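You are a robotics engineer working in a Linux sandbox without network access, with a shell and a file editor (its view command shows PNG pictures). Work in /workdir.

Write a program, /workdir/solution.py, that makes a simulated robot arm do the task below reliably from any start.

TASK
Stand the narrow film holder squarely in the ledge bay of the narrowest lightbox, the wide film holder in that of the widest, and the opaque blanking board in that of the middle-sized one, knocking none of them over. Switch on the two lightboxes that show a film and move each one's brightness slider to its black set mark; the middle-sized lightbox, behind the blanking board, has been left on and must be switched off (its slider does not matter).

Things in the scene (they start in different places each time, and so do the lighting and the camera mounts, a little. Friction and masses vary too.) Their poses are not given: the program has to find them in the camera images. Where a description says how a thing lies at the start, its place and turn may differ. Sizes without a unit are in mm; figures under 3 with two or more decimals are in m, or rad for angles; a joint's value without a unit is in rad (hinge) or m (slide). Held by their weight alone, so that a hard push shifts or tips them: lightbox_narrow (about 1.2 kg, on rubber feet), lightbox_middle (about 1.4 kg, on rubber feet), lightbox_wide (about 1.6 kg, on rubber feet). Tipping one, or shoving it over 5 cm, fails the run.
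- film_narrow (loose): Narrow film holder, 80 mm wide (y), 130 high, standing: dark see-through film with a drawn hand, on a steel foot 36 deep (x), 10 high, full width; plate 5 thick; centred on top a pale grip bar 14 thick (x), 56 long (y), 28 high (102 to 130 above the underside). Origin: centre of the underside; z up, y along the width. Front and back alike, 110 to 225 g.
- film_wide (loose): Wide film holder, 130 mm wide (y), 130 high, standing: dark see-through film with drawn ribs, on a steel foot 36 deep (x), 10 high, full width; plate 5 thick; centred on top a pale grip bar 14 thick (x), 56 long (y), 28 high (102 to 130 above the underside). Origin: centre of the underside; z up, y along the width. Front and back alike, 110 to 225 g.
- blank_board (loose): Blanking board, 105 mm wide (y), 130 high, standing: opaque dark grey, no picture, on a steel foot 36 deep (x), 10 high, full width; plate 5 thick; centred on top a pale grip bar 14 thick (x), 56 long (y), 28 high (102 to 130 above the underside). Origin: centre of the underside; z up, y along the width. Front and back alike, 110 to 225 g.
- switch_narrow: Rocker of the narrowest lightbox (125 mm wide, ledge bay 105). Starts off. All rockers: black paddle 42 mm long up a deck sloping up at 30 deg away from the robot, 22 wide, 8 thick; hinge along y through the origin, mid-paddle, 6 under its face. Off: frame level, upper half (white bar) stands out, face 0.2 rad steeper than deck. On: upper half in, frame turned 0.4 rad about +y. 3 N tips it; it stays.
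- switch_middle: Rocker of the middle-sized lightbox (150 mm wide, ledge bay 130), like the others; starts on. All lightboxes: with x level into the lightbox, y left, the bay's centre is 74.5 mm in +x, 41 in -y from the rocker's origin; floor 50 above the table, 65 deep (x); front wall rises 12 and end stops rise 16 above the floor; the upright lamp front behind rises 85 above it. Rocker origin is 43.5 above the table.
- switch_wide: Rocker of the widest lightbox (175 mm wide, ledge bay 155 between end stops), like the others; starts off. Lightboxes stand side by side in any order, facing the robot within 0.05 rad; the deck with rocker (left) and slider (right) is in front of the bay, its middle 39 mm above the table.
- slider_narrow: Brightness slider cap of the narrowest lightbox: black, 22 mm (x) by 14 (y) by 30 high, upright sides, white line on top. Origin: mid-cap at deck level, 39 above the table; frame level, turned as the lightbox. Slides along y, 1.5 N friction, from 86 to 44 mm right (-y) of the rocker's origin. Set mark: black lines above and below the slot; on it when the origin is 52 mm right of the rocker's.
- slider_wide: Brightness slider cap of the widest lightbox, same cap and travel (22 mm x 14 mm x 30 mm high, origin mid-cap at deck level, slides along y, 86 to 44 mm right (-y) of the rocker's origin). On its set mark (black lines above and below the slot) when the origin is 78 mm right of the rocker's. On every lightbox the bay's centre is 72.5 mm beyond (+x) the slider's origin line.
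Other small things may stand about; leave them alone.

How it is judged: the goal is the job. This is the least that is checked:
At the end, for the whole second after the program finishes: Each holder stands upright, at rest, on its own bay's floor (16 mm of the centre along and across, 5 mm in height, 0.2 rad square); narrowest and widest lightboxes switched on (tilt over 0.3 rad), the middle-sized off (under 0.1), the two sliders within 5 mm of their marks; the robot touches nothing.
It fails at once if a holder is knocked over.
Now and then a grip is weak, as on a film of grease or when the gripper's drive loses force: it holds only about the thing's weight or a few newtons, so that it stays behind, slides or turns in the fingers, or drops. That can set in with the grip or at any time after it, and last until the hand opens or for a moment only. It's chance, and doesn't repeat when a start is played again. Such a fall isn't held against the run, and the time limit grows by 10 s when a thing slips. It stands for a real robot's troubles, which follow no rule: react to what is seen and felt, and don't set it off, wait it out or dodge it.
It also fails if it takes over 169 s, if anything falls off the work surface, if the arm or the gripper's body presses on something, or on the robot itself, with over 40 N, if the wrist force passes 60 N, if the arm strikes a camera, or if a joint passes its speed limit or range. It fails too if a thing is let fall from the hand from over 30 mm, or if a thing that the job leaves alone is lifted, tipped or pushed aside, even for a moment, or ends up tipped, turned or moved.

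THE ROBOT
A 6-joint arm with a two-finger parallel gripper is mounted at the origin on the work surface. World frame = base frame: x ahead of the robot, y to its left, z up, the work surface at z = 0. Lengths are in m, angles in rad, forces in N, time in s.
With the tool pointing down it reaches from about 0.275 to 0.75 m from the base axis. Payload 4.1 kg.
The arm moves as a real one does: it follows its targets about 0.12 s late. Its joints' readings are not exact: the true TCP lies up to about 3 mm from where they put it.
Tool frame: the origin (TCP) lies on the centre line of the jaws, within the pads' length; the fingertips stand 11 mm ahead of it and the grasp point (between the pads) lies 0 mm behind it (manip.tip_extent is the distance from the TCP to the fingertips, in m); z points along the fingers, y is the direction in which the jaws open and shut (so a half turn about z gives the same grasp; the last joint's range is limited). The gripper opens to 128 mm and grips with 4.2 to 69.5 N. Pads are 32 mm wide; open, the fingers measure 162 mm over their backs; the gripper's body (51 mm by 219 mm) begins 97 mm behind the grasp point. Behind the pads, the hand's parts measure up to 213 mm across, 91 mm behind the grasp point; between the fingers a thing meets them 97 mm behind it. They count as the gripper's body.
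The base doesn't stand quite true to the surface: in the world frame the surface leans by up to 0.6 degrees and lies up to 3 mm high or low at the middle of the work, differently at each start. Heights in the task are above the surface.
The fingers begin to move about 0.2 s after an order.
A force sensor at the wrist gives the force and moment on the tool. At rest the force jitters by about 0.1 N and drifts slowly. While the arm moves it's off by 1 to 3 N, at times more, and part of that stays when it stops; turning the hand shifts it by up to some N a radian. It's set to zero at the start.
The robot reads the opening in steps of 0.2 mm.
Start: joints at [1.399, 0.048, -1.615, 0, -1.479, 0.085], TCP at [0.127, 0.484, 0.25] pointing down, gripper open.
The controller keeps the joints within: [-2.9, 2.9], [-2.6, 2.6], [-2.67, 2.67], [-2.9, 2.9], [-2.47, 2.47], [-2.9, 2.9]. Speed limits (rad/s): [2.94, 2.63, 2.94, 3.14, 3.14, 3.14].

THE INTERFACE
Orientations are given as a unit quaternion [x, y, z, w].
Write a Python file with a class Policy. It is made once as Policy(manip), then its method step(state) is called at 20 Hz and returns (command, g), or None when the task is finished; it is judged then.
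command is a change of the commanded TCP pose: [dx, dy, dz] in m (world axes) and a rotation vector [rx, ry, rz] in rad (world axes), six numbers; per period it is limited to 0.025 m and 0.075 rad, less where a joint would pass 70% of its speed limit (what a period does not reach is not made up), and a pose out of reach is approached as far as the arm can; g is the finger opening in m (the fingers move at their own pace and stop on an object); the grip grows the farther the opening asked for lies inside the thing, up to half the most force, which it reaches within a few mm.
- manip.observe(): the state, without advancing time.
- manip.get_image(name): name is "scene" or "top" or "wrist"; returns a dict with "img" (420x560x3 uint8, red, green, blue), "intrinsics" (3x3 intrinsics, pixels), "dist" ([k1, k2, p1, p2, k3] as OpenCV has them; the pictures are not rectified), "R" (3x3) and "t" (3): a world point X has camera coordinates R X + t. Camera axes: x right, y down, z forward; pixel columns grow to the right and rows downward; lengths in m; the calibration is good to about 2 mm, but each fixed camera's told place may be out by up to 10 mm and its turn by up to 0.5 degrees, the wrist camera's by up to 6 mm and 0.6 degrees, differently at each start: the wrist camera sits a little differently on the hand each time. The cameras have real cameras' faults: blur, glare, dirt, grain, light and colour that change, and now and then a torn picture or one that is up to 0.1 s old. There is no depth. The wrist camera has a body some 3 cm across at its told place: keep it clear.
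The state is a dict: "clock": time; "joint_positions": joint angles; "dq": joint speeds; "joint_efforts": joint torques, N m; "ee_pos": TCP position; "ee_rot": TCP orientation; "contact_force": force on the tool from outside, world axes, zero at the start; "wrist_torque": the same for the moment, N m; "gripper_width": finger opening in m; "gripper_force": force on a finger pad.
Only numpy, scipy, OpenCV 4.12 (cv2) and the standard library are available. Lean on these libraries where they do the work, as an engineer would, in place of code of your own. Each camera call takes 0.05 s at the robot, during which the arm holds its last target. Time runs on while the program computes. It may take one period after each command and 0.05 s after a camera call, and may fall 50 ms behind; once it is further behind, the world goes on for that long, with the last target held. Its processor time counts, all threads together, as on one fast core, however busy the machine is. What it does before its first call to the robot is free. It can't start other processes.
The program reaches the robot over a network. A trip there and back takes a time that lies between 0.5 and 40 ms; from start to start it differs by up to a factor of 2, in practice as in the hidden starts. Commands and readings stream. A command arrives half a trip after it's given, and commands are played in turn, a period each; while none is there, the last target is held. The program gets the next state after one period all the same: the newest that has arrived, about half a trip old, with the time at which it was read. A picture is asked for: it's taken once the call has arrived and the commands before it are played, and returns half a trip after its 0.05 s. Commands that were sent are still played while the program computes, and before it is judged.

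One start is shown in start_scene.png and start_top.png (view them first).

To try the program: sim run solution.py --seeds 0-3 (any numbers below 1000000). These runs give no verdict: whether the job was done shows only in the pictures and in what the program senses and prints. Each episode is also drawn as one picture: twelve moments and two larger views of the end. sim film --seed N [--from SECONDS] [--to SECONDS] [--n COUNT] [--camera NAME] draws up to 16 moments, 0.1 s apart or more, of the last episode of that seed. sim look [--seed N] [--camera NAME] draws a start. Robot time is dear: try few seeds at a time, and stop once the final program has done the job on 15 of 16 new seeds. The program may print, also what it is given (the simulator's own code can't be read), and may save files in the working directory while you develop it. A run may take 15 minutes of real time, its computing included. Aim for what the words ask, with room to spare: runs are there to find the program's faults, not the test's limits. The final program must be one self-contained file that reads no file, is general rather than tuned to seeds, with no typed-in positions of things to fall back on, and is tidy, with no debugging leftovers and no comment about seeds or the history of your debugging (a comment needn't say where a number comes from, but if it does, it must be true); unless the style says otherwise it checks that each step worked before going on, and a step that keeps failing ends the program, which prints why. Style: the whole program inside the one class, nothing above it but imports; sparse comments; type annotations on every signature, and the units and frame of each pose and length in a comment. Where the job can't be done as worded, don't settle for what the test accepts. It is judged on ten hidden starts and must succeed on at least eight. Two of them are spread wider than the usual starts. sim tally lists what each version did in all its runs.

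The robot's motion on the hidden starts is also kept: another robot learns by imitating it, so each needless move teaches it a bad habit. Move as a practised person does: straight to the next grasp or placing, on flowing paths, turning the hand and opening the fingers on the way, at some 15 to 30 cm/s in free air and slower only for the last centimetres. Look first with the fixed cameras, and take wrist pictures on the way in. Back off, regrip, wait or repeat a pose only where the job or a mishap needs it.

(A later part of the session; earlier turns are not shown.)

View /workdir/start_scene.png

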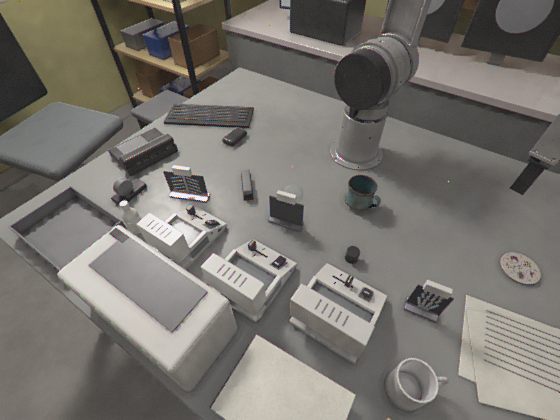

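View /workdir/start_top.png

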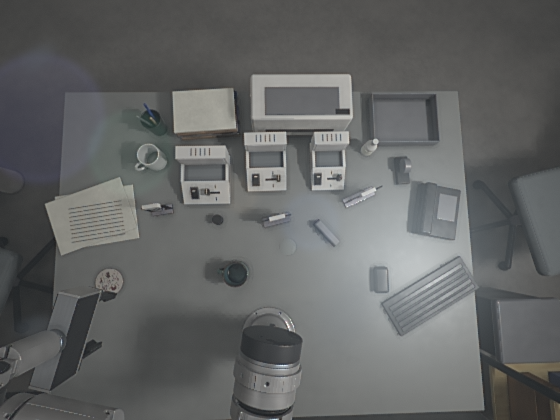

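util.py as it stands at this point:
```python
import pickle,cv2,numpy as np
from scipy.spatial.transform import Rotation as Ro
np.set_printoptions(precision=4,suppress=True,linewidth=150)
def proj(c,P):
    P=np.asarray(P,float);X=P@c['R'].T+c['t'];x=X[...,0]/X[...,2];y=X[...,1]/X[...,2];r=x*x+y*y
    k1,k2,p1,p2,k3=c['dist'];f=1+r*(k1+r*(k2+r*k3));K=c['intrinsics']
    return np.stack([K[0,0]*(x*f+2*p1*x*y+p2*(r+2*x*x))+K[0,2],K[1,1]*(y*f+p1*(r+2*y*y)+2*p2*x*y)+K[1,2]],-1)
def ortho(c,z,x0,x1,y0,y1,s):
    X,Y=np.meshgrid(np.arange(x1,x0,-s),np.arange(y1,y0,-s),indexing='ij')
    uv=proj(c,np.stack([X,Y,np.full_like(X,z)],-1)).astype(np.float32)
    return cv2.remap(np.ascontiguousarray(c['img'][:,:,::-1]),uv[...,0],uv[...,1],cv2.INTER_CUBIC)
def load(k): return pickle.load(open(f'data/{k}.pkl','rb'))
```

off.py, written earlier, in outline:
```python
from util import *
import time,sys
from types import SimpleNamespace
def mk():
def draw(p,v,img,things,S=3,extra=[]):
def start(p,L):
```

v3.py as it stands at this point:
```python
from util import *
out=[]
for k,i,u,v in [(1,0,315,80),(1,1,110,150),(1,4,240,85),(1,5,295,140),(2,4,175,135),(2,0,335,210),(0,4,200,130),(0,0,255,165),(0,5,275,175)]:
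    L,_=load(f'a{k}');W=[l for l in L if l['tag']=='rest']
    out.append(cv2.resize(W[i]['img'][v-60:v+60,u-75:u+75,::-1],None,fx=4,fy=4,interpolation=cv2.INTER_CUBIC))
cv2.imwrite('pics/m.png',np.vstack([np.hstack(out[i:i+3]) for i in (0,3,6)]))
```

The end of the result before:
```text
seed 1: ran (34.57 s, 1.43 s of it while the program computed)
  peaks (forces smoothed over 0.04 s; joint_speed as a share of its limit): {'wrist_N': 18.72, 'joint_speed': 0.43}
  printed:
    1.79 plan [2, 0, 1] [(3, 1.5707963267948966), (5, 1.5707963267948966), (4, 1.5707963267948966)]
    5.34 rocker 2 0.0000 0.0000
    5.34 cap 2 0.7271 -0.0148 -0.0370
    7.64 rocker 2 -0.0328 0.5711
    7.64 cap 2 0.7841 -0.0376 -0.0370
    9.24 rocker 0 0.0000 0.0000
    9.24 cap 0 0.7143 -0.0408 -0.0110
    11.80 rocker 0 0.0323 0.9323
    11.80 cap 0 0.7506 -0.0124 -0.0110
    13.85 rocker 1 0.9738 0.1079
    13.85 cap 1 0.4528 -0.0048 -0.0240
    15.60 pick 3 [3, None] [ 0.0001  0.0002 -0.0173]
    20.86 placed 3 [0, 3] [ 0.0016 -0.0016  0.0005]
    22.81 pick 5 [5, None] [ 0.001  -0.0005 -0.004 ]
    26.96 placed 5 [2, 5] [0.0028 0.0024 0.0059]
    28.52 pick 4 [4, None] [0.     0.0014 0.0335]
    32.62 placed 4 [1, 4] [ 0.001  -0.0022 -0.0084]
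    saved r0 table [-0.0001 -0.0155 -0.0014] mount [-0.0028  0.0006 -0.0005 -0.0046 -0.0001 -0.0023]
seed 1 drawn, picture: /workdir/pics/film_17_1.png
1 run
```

View /workdir/pics/film_17_1.png

```bash
cd /workdir; cat > tr.py <<'E'
from util import *
import sys
L,T=load(sys.argv[1]);a,b=float(sys.argv[2]),float(sys.argv[3]);k=int(sys.argv[4]) if len(sys.argv)>4 else 1
for s in T[::k]:
    if a<=s['clock']<=b: print('%.2f'%s['clock'],(s['ee_pos']*1000).round(1),((s['cmd'][:3]-s['ee_pos'])*1000).round(1),'F',s['contact_force'].round(1),'w%.1f g%.1f'%(s['gripper_width']*1000,s['gripper_force']),'op%d'%(s['op']*1000),'/'.join(s['where'][1:-1]),int(s['cpu']*1000))
E
cat > sh.py <<'E'
from off import *
L,T=load(sys.argv[1]);p=mk()
W=[l for l in L if l['name']=='wrist'];st=W[0]['st'];Rh=Ro.from_quat(st['ee_rot']).as_matrix();p.mount=(W[0]['R']@Rh,W[0]['R']@st['ee_pos']+W[0]['t'])
ims=[]
W=[l for l in W if 'est' in l]
if len(sys.argv)>2: W=[l for l in W if float(sys.argv[2])<=l['st']['clock']<=float(sys.argv[3])]
for l in W:
    p.estimate=l['est'].copy();p.covariance=l['cov0'].copy();p.height=l['height'];v=p._wrist_view(l,l['st']['gripper_width'],np.zeros(3));p.estimate=l['est'].copy()
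    im=draw(p,v,l['img'],[t for t in l['seen'] if t is not None],2,[p._project(v,v.fingers,p._hand_frame(v),False)])[60:620,260:960].copy()
    cv2.putText(im,'%.2f %s'%(l['st']['clock'],l['where'][2:4]),(5,20),0,.6,(0,0,255),2);ims.append(im)
while len(ims)%3: ims.append(ims[0]*0)
cv2.imwrite('pics/m.png',np.vstack([np.hstack(ims[i:i+3]) for i in range(0,len(ims),3)]))
E
python3 sh.py r0; python3 tr.py r0 4.1 7.7;python3 tr.py r0 13 14;  python3 tr.py r0 15.6 21 2
```

View /workdir/pics/m.png

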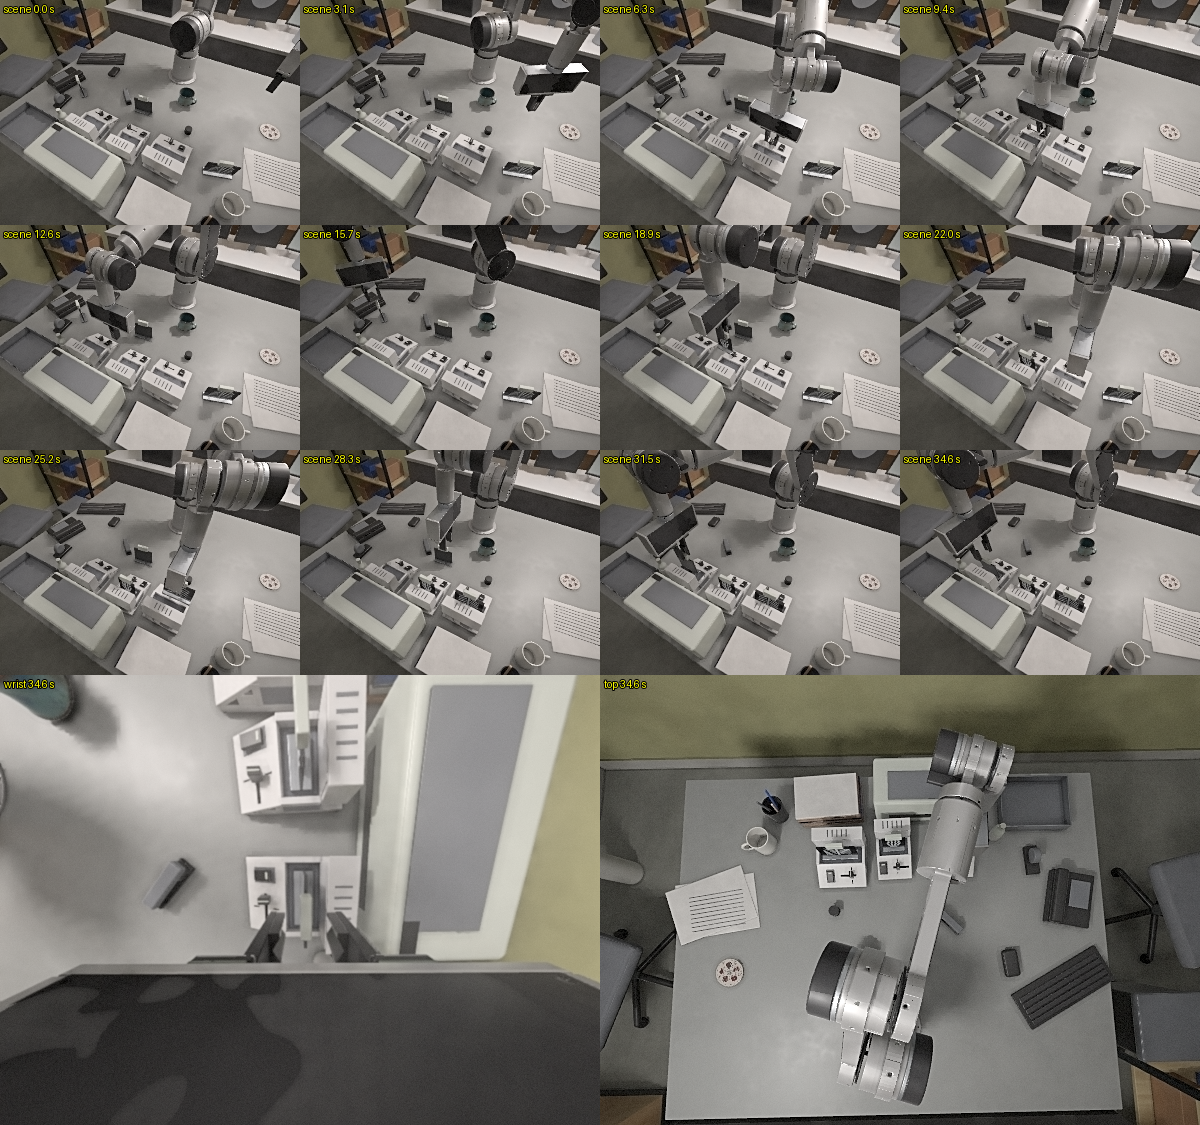

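```text
4.14 [540.3 223.7 160.4] [  0.5   0.7 -11.7] F [-1.6  0.5 -0.2] w0.4 g0.0 op0 _set_controls/_press_rocker/_go 0
4.19 [539.4 223.6 157.4] [  1.2   0.2 -15.9] F [-3.  -0.5 -0.2] w0.4 g0.0 op0 _set_controls/_press_rocker/_go 0
4.24 [539.7 224.3 154.6] [  0.5  -1.2 -22. ] F [-2.4  0.   0.2] w0.4 g0.0 op0 _set_controls/_press_rocker/_go 0
4.29 [540.7 225.  150.8] [ -0.9  -3.  -28.4] F [-1.9  0.6  1.5] w0.4 g0.0 op0 _set_controls/_press_rocker/_go 0
4.34 [541.5 225.4 145.1] [ -2.2  -4.5 -33.3] F [-1.8  0.2  2.1] w0.4 g0.0 op0 _set_controls/_press_rocker/_go 0
4.39 [541.6 225.3 137.1] [ -2.8  -5.5 -35.3] F [-2.1  0.4  3. ] w0.4 g0.0 op0 _set_controls/_press_rocker/_go 0
4.44 [541.  224.5 127.1] [ -2.5  -5.5 -34. ] F [-2.1 -0.   1.6] w0.4 g0.0 op0 _set_controls/_press_rocker 0
4.49 [539.8 223.1 116. ] [ -1.4  -4.6 -29.7] F [-2.   1.5  1.1] w0.4 g0.0 op0 _set_controls/_press_rocker 0
4.54 [538.2 221.4 104.9] [  0.3  -3.1 -23.6] F [-0.9  0.2  0.8] w0.4 g0.0 op0 _set_controls/_press_rocker 0
4.59 [536.6 219.9  94.8] [  2.2  -1.6 -17.2] F [-2.2 -0.9  0.1] w0.4 g0.0 op0 _set_controls/_press_rocker 0
4.64 [535.4 218.8  86.7] [  3.8  -0.5 -11.9] F [-1.2 -0.4 -0.9] w0.4 g0.0 op0 _set_controls/_press_rocker 0
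4.69 [535.2 218.2  80.8] [ 4.7  0.1 -8.2] F [-1.8 -1.1 -2. ] w0.4 g0.0 op0 _set_controls/_press_rocker 0
4.74 [536.1 218.2  76.9] [ 4.6  0.1 -6.2] F [-1.8  0.2 -0.7] w0.4 g0.0 op0 _set_controls/_press_rocker 0
4.79 [537.7 218.5  74.6] [ 3.8 -0.2 -5.3] F [-2.6  0.  -0.1] w0.4 g0.0 op0 _set_controls/_press_rocker 0
4.84 [539.3 218.8  73. ] [ 3.  -0.5 -5.1] F [-1.8  0.5  0.1] w0.4 g0.0 op0 _set_controls/_press_rocker 0
4.89 [540.7 218.9  71.7] [ 2.2 -0.7 -5. ] F [-2.   0.  -0.1] w0.4 g0.0 op0 _set_controls/_press_rocker 0
4.94 [542.  219.   70.6] [ 1.4 -0.8 -4.8] F [-2.1  0.   0.2] w0.4 g0.0 op0 _set_controls/_press_rocker 0
4.99 [543.  219.   69.5] [ 0.8 -0.7 -4.2] F [-3.3  0.2  4.7] w0.4 g1.9 op0 _set_controls/_press_rocker 0
5.04 [544.  219.   68.4] [-0.  -0.8 -3.5] F [-1.5  0.3  6.6] w0.4 g2.4 op0 _set_controls/_press_rocker 0
5.09 [544.8 219.   67.5] [-0.8 -0.8 -2.7] F [-1.   0.4  6.4] w0.4 g2.3 op0 _set_controls/_press_rocker 0
5.14 [545.3 219.   66.8] [-1.3 -0.8 -1.9] F [0.  0.4 6.1] w0.4 g2.1 op28 _set_controls/_inspect/_rise/_go 0
5.19 [545.5 219.   66.3] [-1.5 -0.7 -0.8] F [-0.5  0.7  5.6] w0.4 g1.9 op28 _set_controls/_inspect/_rise/_go 0
5.24 [545.6 218.9  66.1] [-1.5 -0.7  1.1] F [-0.6  1.2  4.6] w0.4 g1.7 op28 _set_controls/_inspect/_rise/_go 0
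5.29 [545.6 218.9  66. ] [-1.5 -0.7  4.1] F [-0.7  1.   4.6] w0.4 g1.6 op28 _set_controls/_inspect/_rise/_go 0
5.34 [545.1 218.7  66.1] [-1.1 -0.7  8.3] F [-1.9  0.7  0.6] w0.4 g0.3 op28 _set_controls/_move_slider/_go 36
5.44 [543.4 217.9  68. ] [ 0.7 -0.7 11.6] F [-2.2  0.  -0.3] w13.6 g0.0 op28 _set_controls/_move_slider/_go 0
5.49 [543.3 217.8  69.9] [ 1.  -2.7 14.8] F [-1.9  0.4 -0.7] w22.3 g0.0 op28 _set_controls/_move_slider/_go 0
5.54 [543.  217.5  73. ] [ 1.7 -6.  16. ] F [-1.5  0.4 -0.3] w26.0 g0.0 op28 _set_controls/_move_slider/_go 0
5.59 [543.  216.7  77.5] [  2.1 -10.9  14.4] F [-2.4  1.4 -0.9] w27.3 g0.0 op28 _set_controls/_move_slider/_go 0
5.64 [543.8 215.2  82.9] [  1.9 -16.7  10.5] F [-1.6  1.3 -0.5] w27.7 g0.0 op28 _set_controls/_move_slider/_go 0
5.69 [545.2 212.3  88.4] [  1.2 -22.2   5.5] F [-2.6  1.1 -0.3] w27.9 g0.0 op28 _set_controls/_move_slider 0
5.74 [546.8 207.6  92.9] [  0.3 -25.9   0.7] F [-2.6  2.1  0.7] w27.9 g0.0 op28 _set_controls/_move_slider 0
5.79 [548.2 200.8  95.9] [ -0.5 -26.5  -3.1] F [-2.   1.6  0.4] w27.9 g0.0 op28 _set_controls/_move_slider 0
5.84 [548.9 192.5  97. ] [ -0.8 -23.7  -5.6] F [-1.5  0.8  1. ] w28.1 g0.0 op28 _set_controls/_move_slider 0
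5.89 [548.6 183.2  96.4] [ -0.2 -18.3  -7.1] F [-2.6 -0.  -0.2] w28.1 g0.0 op28 _set_controls/_move_slider 0
5.94 [548.3 174.8  94.6] [  0.4 -11.9  -8. ] F [-2.7 -0.8 -0.3] w28.1 g0.0 op28 _set_controls/_move_slider 0
5.99 [548.  168.1  92.3] [ 0.6 -6.  -8.8] F [-3.5 -2.   0.4] w28.1 g0.0 op28 _set_controls/_move_slider 0
6.04 [548.  163.6  89.7] [ 0.6 -1.7 -9.5] F [-2.1 -1.6  0.7] w28.1 g0.0 op28 _set_controls/_move_slider 0
6.09 [548.3 161.2  87. ] [  0.3   0.6 -10.1] F [-2.  -0.3  0.4] w28.1 g0.0 op28 _set_controls/_move_slider 0
6.14 [548.6 160.7  84. ] [ -0.1   1.2 -10.2] F [-2.   0.2  0.3] w28.1 g0.0 op28 _set_controls/_move_slider 0
6.19 [548.9 160.9  80.8] [-0.4  1.  -9.6] F [-2.2  0.9  0.2] w28.1 g0.0 op12 _set_controls/_move_slider/_squeeze 0
6.24 [548.9 161.2  77.2] [-0.4  0.6 -8.1] F [-2.4  1.   0.8] w28.1 g0.0 op12 _set_controls/_move_slider/_squeeze 0
6.29 [548.6 161.6  73.7] [-0.1  0.3 -5.9] F [-1.8  0.2 -0.3] w28.1 g0.0 op12 _set_controls/_move_slider/_squeeze 0
6.34 [548.1 161.7  70.5] [ 0.4  0.1 -3.5] F [-3.   0.2 -1. ] w28.1 g0.0 op12 _set_controls/_move_slider/_squeeze 0
6.39 [547.7 161.8  68. ] [ 0.8  0.1 -1.3] F [-2.7  0.7 -0.3] w28.1 g0.0 op12 _set_controls/_move_slider/_squeeze 0
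6.44 [547.4 161.8  66.4] [1.1 0.1 0.3] F [-2.   0.5 -0.5] w23.4 g0.0 op12 _set_controls/_move_slider/_squeeze 0
6.49 [547.4 161.8  65.8] [1.  0.1 0.9] F [-2.  -0.  -0.7] w16.4 g0.0 op12 _set_controls/_move_slider/_squeeze 0
6.54 [547.6 161.8  65.7] [0.9 0.  1. ] F [-3.  -1.  -0.1] w13.8 g35.0 op12 _set_controls/_move_slider/_squeeze 0
6.59 [547.6 161.8  65.8] [ 0.9 -0.1  0.9] F [-2.6 -1.2 -5.5] w13.8 g34.7 op12 _set_controls/_move_slider 0
6.64 [547.7 161.9  65.8] [ 0.8 -0.4  0.9] F [-3.  -1.  -6.7] w13.8 g34.7 op12 _set_controls/_move_slider 0
6.69 [547.7 161.9  65.9] [ 0.8 -1.2  0.8] F [-3.1 -1.2 -6.7] w13.8 g34.7 op12 _set_controls/_move_slider 0
6.74 [547.7 161.9  66. ] [ 0.8 -2.7  0.7] F [-3.1 -1.4 -6.9] w13.8 g34.7 op12 _set_controls/_move_slider 0
6.79 [547.8 161.8  66.1] [ 0.7 -4.8  0.6] F [-4.   1.6 -7. ] w13.8 g34.7 op12 _set_controls/_move_slider 0
6.84 [547.9 161.4  66.2] [ 0.6 -7.3  0.5] F [-3.8  2.7 -7.8] w13.8 g34.7 op12 _set_controls/_move_slider 0
6.89 [548.1 160.2  66.3] [ 0.4 -9.4  0.4] F [-3.6  1.9 -7.6] w13.8 g34.7 op12 _set_controls/_move_slider 0
6.94 [548.2 158.1  66.4] [  0.3 -10.6   0.3] F [-4.   2.8 -7.1] w13.8 g34.7 op12 _set_controls/_move_slider 0
6.99 [548.2 155.2  66.5] [  0.3 -10.6   0.3] F [-3.6  2.1 -7.5] w13.8 g34.7 op12 _set_controls/_move_slider 0
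7.04 [548.2 151.8  66.5] [ 0.3 -9.4  0.2] F [-3.   2.3 -8. ] w13.8 g34.7 op12 _set_controls/_move_slider 0
7.09 [548.3 148.2  66.6] [ 0.2 -7.4  0.2] F [-3.4  2.  -8. ] w13.8 g34.7 op12 _set_controls/_move_slider 0
7.14 [548.3 145.   66.7] [ 0.2 -4.9  0.1] F [-3.1  2.3 -7.8] w13.8 g34.7 op12 _set_controls/_move_slider 0
7.19 [548.4 142.4  66.8] [ 0.1 -2.7 -0.1] F [-3.1  1.7 -8.6] w13.8 g34.7 op28 _set_controls/_move_slider/_release 0
7.24 [548.5 140.6  66.9] [ 0.1 -1.  -0.2] F [-3.   0.9 -8.7] w13.8 g34.7 op28 _set_controls/_move_slider/_release 0
7.29 [548.5 139.7  67. ] [ 0.  -0.  -0.3] F [-3.4  0.8 -8.2] w13.8 g34.7 op28 _set_controls/_move_slider/_release 0
7.34 [548.5 139.4  67. ] [ 0.   0.2 -0.3] F [-4.3  1.5 -8. ] w13.8 g34.7 op28 _set_controls/_move_slider/_release 0
7.39 [548.5 139.4  67. ] [ 0.   0.2 -0.3] F [-4.2  1.3 -7.8] w13.8 g34.7 op28 _set_controls/_move_slider/_release 0
7.44 [549.  139.4  67.2] [-0.5  0.3 -0.3] F [-2.7  0.5  0.1] w18.4 g0.0 op28 _set_controls/_inspect/_rise/_go 0
7.49 [549.3 139.4  67.4] [-0.8  0.3  0.1] F [-2.4  0.3  0.2] w24.6 g0.0 op28 _set_controls/_inspect/_rise/_go 0
7.54 [549.5 139.4  67.5] [-0.9  0.2  1.5] F [-2.7  0.3  0.3] w26.8 g0.0 op28 _set_controls/_inspect/_rise/_go 0
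7.59 [549.6 139.5  67.6] [-1.   0.2  4.1] F [-2.6  0.2  0.1] w27.5 g0.0 op28 _set_controls/_inspect/_rise/_go 0
7.64 [549.4 139.4  67.8] [-0.9 -0.   7.8] F [-2.4  0.2 -0.1] w27.9 g0.0 op0 _set_controls/_press_rocker/_go 26
13.00 [ 542.  -195.    72.9] [  0.4   0.3 -12. ] F [-2.3 -1.   1. ] w0.4 g0.0 op0 _set_controls/_press_rocker 0
13.05 [ 541.4 -194.2   67.9] [ 1.4 -0.5 -9.7] F [-2.8  0.9  0.2] w0.4 g0.0 op0 _set_controls/_press_rocker 0
13.10 [ 541.1 -193.6   63.6] [ 2.4 -1.1 -7.5] F [-2.9  1.2 -0.2] w0.4 g0.0 op0 _set_controls/_press_rocker 0
13.15 [ 541.3 -193.4   60.2] [ 3.  -1.3 -5.8] F [-2.6  1.   0.3] w0.4 g0.0 op0 _set_controls/_press_rocker 0
13.20 [ 541.9 -193.4   57.6] [ 3.2 -1.3 -4.7] F [-2.4  0.4  0.5] w0.4 g0.0 op0 _set_controls/_press_rocker 0
13.25 [ 542.6 -193.6   55.5] [ 3.3 -1.1 -4. ] F [-1.4  1.1  0.2] w0.4 g0.0 op0 _set_controls/_press_rocker 0
13.30 [ 543.5 -193.8   53.9] [ 3.  -0.9 -3.5] F [-1.8  0.9  0.2] w0.4 g0.0 op0 _set_controls/_press_rocker 0
13.35 [ 544.5 -194.    52.6] [ 2.5 -0.7 -3.2] F [-1.8  0.1  0.3] w0.4 g0.3 op0 _set_controls/_press_rocker 0
13.40 [ 544.9 -194.1   51.5] [ 2.5 -0.6 -2.7] F [-8.4  1.   3.7] w0.4 g2.8 op0 _set_controls/_press_rocker 0
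13.45 [ 545.1 -194.1   50.4] [ 2.5 -0.6 -1.9] F [-9.7  0.9  3.6] w0.4 g3.0 op0 _set_controls/_press_rocker 0
13.50 [ 545.3 -194.1   49.3] [ 2.3 -0.6 -1. ] F [-9.8  1.7  2.9] w0.4 g2.9 op0 _set_controls/_press_rocker 0
13.55 [ 545.6 -194.1   48.5] [ 2.  -0.6 -0. ] F [-8.5  1.9  2.4] w0.4 g2.6 op0 _set_controls/_inspect/_rise/_go 0
13.60 [ 545.8 -194.1   47.9] [ 1.8 -0.6  1.2] F [-8.4  1.1  1.3] w0.4 g2.4 op0 _set_controls/_inspect/_rise/_go 0
13.65 [ 545.9 -194.1   47.7] [ 1.7 -0.6  3.1] F [-7.6  1.1  0.8] w0.4 g2.1 op0 _set_controls/_inspect/_rise/_go 0
13.70 [ 546.  -194.1   47.7] [ 1.6 -0.6  6.1] F [-7.6  1.   0.6] w0.4 g1.9 op0 _set_controls/_inspect/_rise/_go 0
13.75 [ 546.4 -194.2   48.1] [ 1.3 -0.5 10.3] F [-4.7  0.5  0.3] w0.4 g1.1 op0 _set_controls/_inspect/_rise/_go 0
13.80 [ 546.9 -194.4   49.3] [ 0.7 -0.3 14.9] F [-1.5 -0.6 -1.2] w0.4 g0.0 op0 _set_controls/_inspect/_rise/_go 0
13.85 [ 546.9 -194.4   51.9] [ 0.7 -0.3 19.2] F [-1.6  0.6 -2.1] w0.4 g0.0 op46 _pick/_rise/_go 31
13.95 [ 547.7 -194.6   61.2] [-0.  -0.1 17.5] F [-2.8  0.7 -0. ] w0.4 g0.0 op46 _pick/_rise/_go 0
14.00 [ 548.6 -194.8   66.1] [-0.9  0.1 20.6] F [-1.6 -0.5 -0.2] w0.4 g0.0 op46 _pick/_rise/_go 0
15.60 [ 484.9 -471.9  171.4] [ -5.  -10.5 -12.8] F [-1.8 -2.   0.3] w45.9 g0.0 op46 _pick 26
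15.75 [ 480.9 -483.2  162.4] [ -1.1   0.5 -12. ] F [-0.9  0.2 -1.2] w45.9 g0.0 op46 _pick 0
15.85 [ 480.6 -482.9  156.5] [ -0.9   0.2 -14. ] F [-0.8 -0.3  0.5] w45.9 g0.0 op46 _pick 0
15.95 [ 480.  -482.   149.1] [ -0.4  -0.7 -14.4] F [-0.3 -0.5  0.5] w45.9 g0.0 op46 _pick 0
16.05 [ 479.8 -481.8  141. ] [ -0.4  -0.8 -13.9] F [-0.9 -0.4 -0.4] w45.9 g0.0 op46 _pick 0
16.15 [ 480.  -482.   132.4] [ -0.7  -0.6 -11.7] F [-0.9 -0.2  0. ] w45.9 g0.0 op0 _pick/_squeeze 0
16.25 [ 479.9 -481.8  124.2] [-0.6 -0.8 -7.2] F [-0.7  0.3 -0.8] w45.9 g0.0 op0 _pick/_squeeze 0
16.35 [ 479.3 -481.6  118. ] [-0.  -1.  -2.2] F [-1.  -0.5 -0.4] w41.5 g0.0 op0 _pick/_squeeze 0
16.45 [ 479.  -481.8  115.4] [ 0.2 -0.8  0.3] F [-0.5 -0.1 -0.3] w23.1 g0.0 op0 _pick/_squeeze 0
16.55 [ 479.2 -482.2  115.3] [ 0.1 -0.4  0.6] F [-0.6  0.3  0.6] w13.9 g34.8 op0 _carry/_rise/_go 0
16.65 [ 479.1 -482.3  115.3] [ 0.2 -0.3  3.6] F [-0.7  0.1 -0.5] w13.9 g34.7 op0 _carry/_rise/_go 0
16.75 [ 479.1 -482.5  116. ] [ 0.1 -0.1 12.6] F [-0.7 -0.2 -1.8] w13.9 g34.7 op0 _carry/_rise/_go 0
16.85 [ 478.2 -481.7  120.9] [ 1.1 -0.9 24.3] F [-0.  -0.  -3.7] w13.9 g34.7 op0 _carry/_rise/_go 0
16.95 [ 478.1 -481.6  133.8] [ 1.2 -1.  30.8] F [-0.7 -0.3 -1.4] w13.9 g34.7 op0 _carry/_rise/_go 0
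17.05 [ 479.1 -482.5  153.7] [ 0.6  1.3 29.4] F [-0.4 -0.1 -2.4] w13.9 g34.7 op0 _carry/_follow/_go 0
17.15 [ 480.  -483.3  174.9] [ 1.7 10.1 21.6] F [ 0.3  0.7 -1.7] w13.9 g34.7 op0 _carry/_follow/_go 0
17.25 [ 481.6 -481.1  192.5] [ 4.8 25.8 10.1] F [-1.4 -1.8 -1.2] w13.9 g34.7 op0 _carry/_follow/_go 0
17.35 [ 485.2 -469.7  201.9] [ 7.5 38.8  1.7] F [-0.8 -2.9 -1.9] w13.9 g34.7 op0 _carry/_follow/_go 0
17.45 [ 489.4 -446.6  203.5] [10.1 41.4 -0.1] F [-0.7 -0.7  0. ] w13.9 g34.7 op0 _carry/_follow/_go 0
17.55 [ 494.6 -419.   203.1] [11.6 39.7  0.3] F [ 0.4  1.3 -3.8] w13.9 g34.7 op0 _carry/_follow/_go 0
17.65 [ 501.  -392.2  203.5] [11.9 38.7 -0.2] F [-1.4 -0.9 -1.8] w13.9 g34.7 op0 _carry/_follow/_go 0
17.75 [ 508.  -366.4  204.1] [11.6 38.7 -0.9] F [-1.3  0.8 -0.6] w13.9 g34.7 op0 _carry/_follow/_go 0
17.85 [ 514.8 -340.7  204. ] [11.5 38.9 -0.9] F [ 1.   0.1 -1.5] w13.9 g34.7 op0 _carry/_follow/_go 0
17.95 [ 521.4 -314.9  203.7] [11.7 38.9 -0.7] F [ 0.   0.2 -2.7] w13.9 g34.7 op0 _carry/_follow/_go 0
18.05 [ 528.  -289.1  203.5] [11.9 38.9 -0.6] F [ 0.8  1.1 -1.6] w13.9 g34.7 op0 _carry/_follow/_go 0
18.15 [ 534.7 -263.4  203.5] [12.2 39.  -0.5] F [ 0.3  0.9 -1.8] w13.9 g34.7 op0 _carry/_follow/_go 0
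18.25 [ 541.5 -237.7  203.5] [12.5 39.  -0.5] F [ 0.4  0.3 -0.2] w13.9 g34.7 op0 _carry/_follow/_go 0
18.35 [ 548.5 -212.   203.5] [12.6 39.1 -0.6] F [ 0.7  0.8 -1.2] w13.9 g34.7 op0 _carry/_follow/_go 0
18.45 [ 555.5 -186.2  203.5] [12.6 39.2 -0.6] F [-0.3  0.9 -1.1] w13.9 g34.7 op0 _carry/_follow/_go 0
18.55 [ 562.6 -160.5  203.5] [12.7 39.2 -0.5] F [-0.9  0.1  0. ] w13.9 g34.7 op0 _carry/_follow/_go 0
18.65 [ 569.5 -134.8  203.5] [12.9 39.3 -0.5] F [ 0.   0.4 -2.5] w13.9 g34.7 op0 _carry/_follow/_go 0
18.75 [ 576.6 -109.1  203.6] [12.8 39.4 -0.7] F [-0.2  0.1  0.4] w13.9 g34.7 op0 _carry/_follow/_go 0
18.85 [583.8 -83.4 203.8] [13.1 38.1 -0.9] F [ 1.1  2.  -0.9] w13.9 g34.7 op0 _carry/_go 0
18.95 [591.  -58.  203.9] [15.5 30.7 -1. ] F [ 0.8  1.  -2.1] w13.9 g34.7 op0 _carry/_go 0
19.05 [598.9 -35.6 204. ] [20.1 16.7 -1.2] F [-0.5  2.  -2.3] w13.9 g34.7 op0 _carry/_go 0
19.15 [609.5 -20.9 204.4] [23.3  3.9 -2.1] F [-0.4  0.5 -3.3] w13.9 g34.7 op0 _carry/_go 0
19.25 [623.2 -15.3 204.4] [20.  -1.3 -3.9] F [ 1.6  1.1 -0.9] w13.9 g34.7 op0 _carry/_go 0
19.35 [637.  -14.4 202.8] [10.7 -1.9 -6. ] F [ 1.1  0.5 -1.7] w13.9 g34.7 op0 _carry/_go 0
19.51 [647.1 -14.8 196. ] [ 1.4 -1.6 -4.3] F [ 1.6  0.9 -1.9] w13.9 g34.7 op0 _carry/_go 0
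19.61 [646.9 -15.5 193.1] [ 1.6 -0.8 -7.1] F [ 0.1  0.4 -1.5] w13.9 g34.7 op0 _carry/_go 0
19.71 [647.3 -15.9 190.1] [  1.2  -0.4 -10.1] F [-0.1 -0.2 -0.9] w13.9 g34.7 op0 _carry 0
19.81 [647.8 -16.  185.3] [  0.8  -0.2 -11.2] F [ 1.3 -0.4 -1.4] w13.9 g34.7 op0 _carry 0
19.91 [648.2 -16.1 179. ] [ 0.4 -0.1 -9.1] F [ 0.8  0.9 -1.4] w13.9 g34.7 op0 _carry 0
20.01 [648.  -16.1 172.4] [ 0.6 -0.1 -5.2] F [ 0.2  0.2 -2. ] w13.9 g34.7 op0 _carry 0
20.11 [647.9 -16.1 167.9] [ 0.7 -0.1 -2.7] F [ 0.1  0.8 -2.4] w13.9 g34.7 op0 _carry 0
20.21 [648.2 -16.1 165.8] [ 0.3 -0.1 -2.6] F [ 0.3  0.9 -1.5] w13.9 g34.7 op0 _carry 0
20.31 [648.7 -16.1 164.6] [-0.3 -0.1 -3.1] F [ 0.5  0.5 -2. ] w13.9 g34.7 op0 _carry 0
20.41 [649.2 -16.4 163.8] [-0.2  0.3  0.2] F [-0.1  0.9 18.9] w13.9 g34.8 op46 _carry/_release 0
20.51 [649.2 -16.4 164.2] [-0.3  0.3 -0.2] F [ 0.6  0.6 -0.7] w13.9 g34.8 op46 _carry/_release 0
20.61 [649.3 -16.4 164.1] [-0.4  0.3  0. ] F [ 0.5  0.1 -0. ] w18.4 g0.0 op46 _carry/_rise/_go 0
20.71 [649.  -16.4 163.9] [-0.1  0.3  3.1] F [0.7 0.3 0.3] w36.8 g0.0 op46 _carry/_rise/_go 0
20.81 [648.4 -16.4 164.4] [ 0.5  0.3 11.5] F [ 0.3  0.1 -0.2] w44.8 g0.0 op46 _carry/_rise/_go 0
20.96 [648.1 -16.4 172.3] [ 0.5  1.7 18. ] F [ 0.3  0.4 -0.5] w45.9 g0.0 op46 _pick/_follow/_go 0
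```

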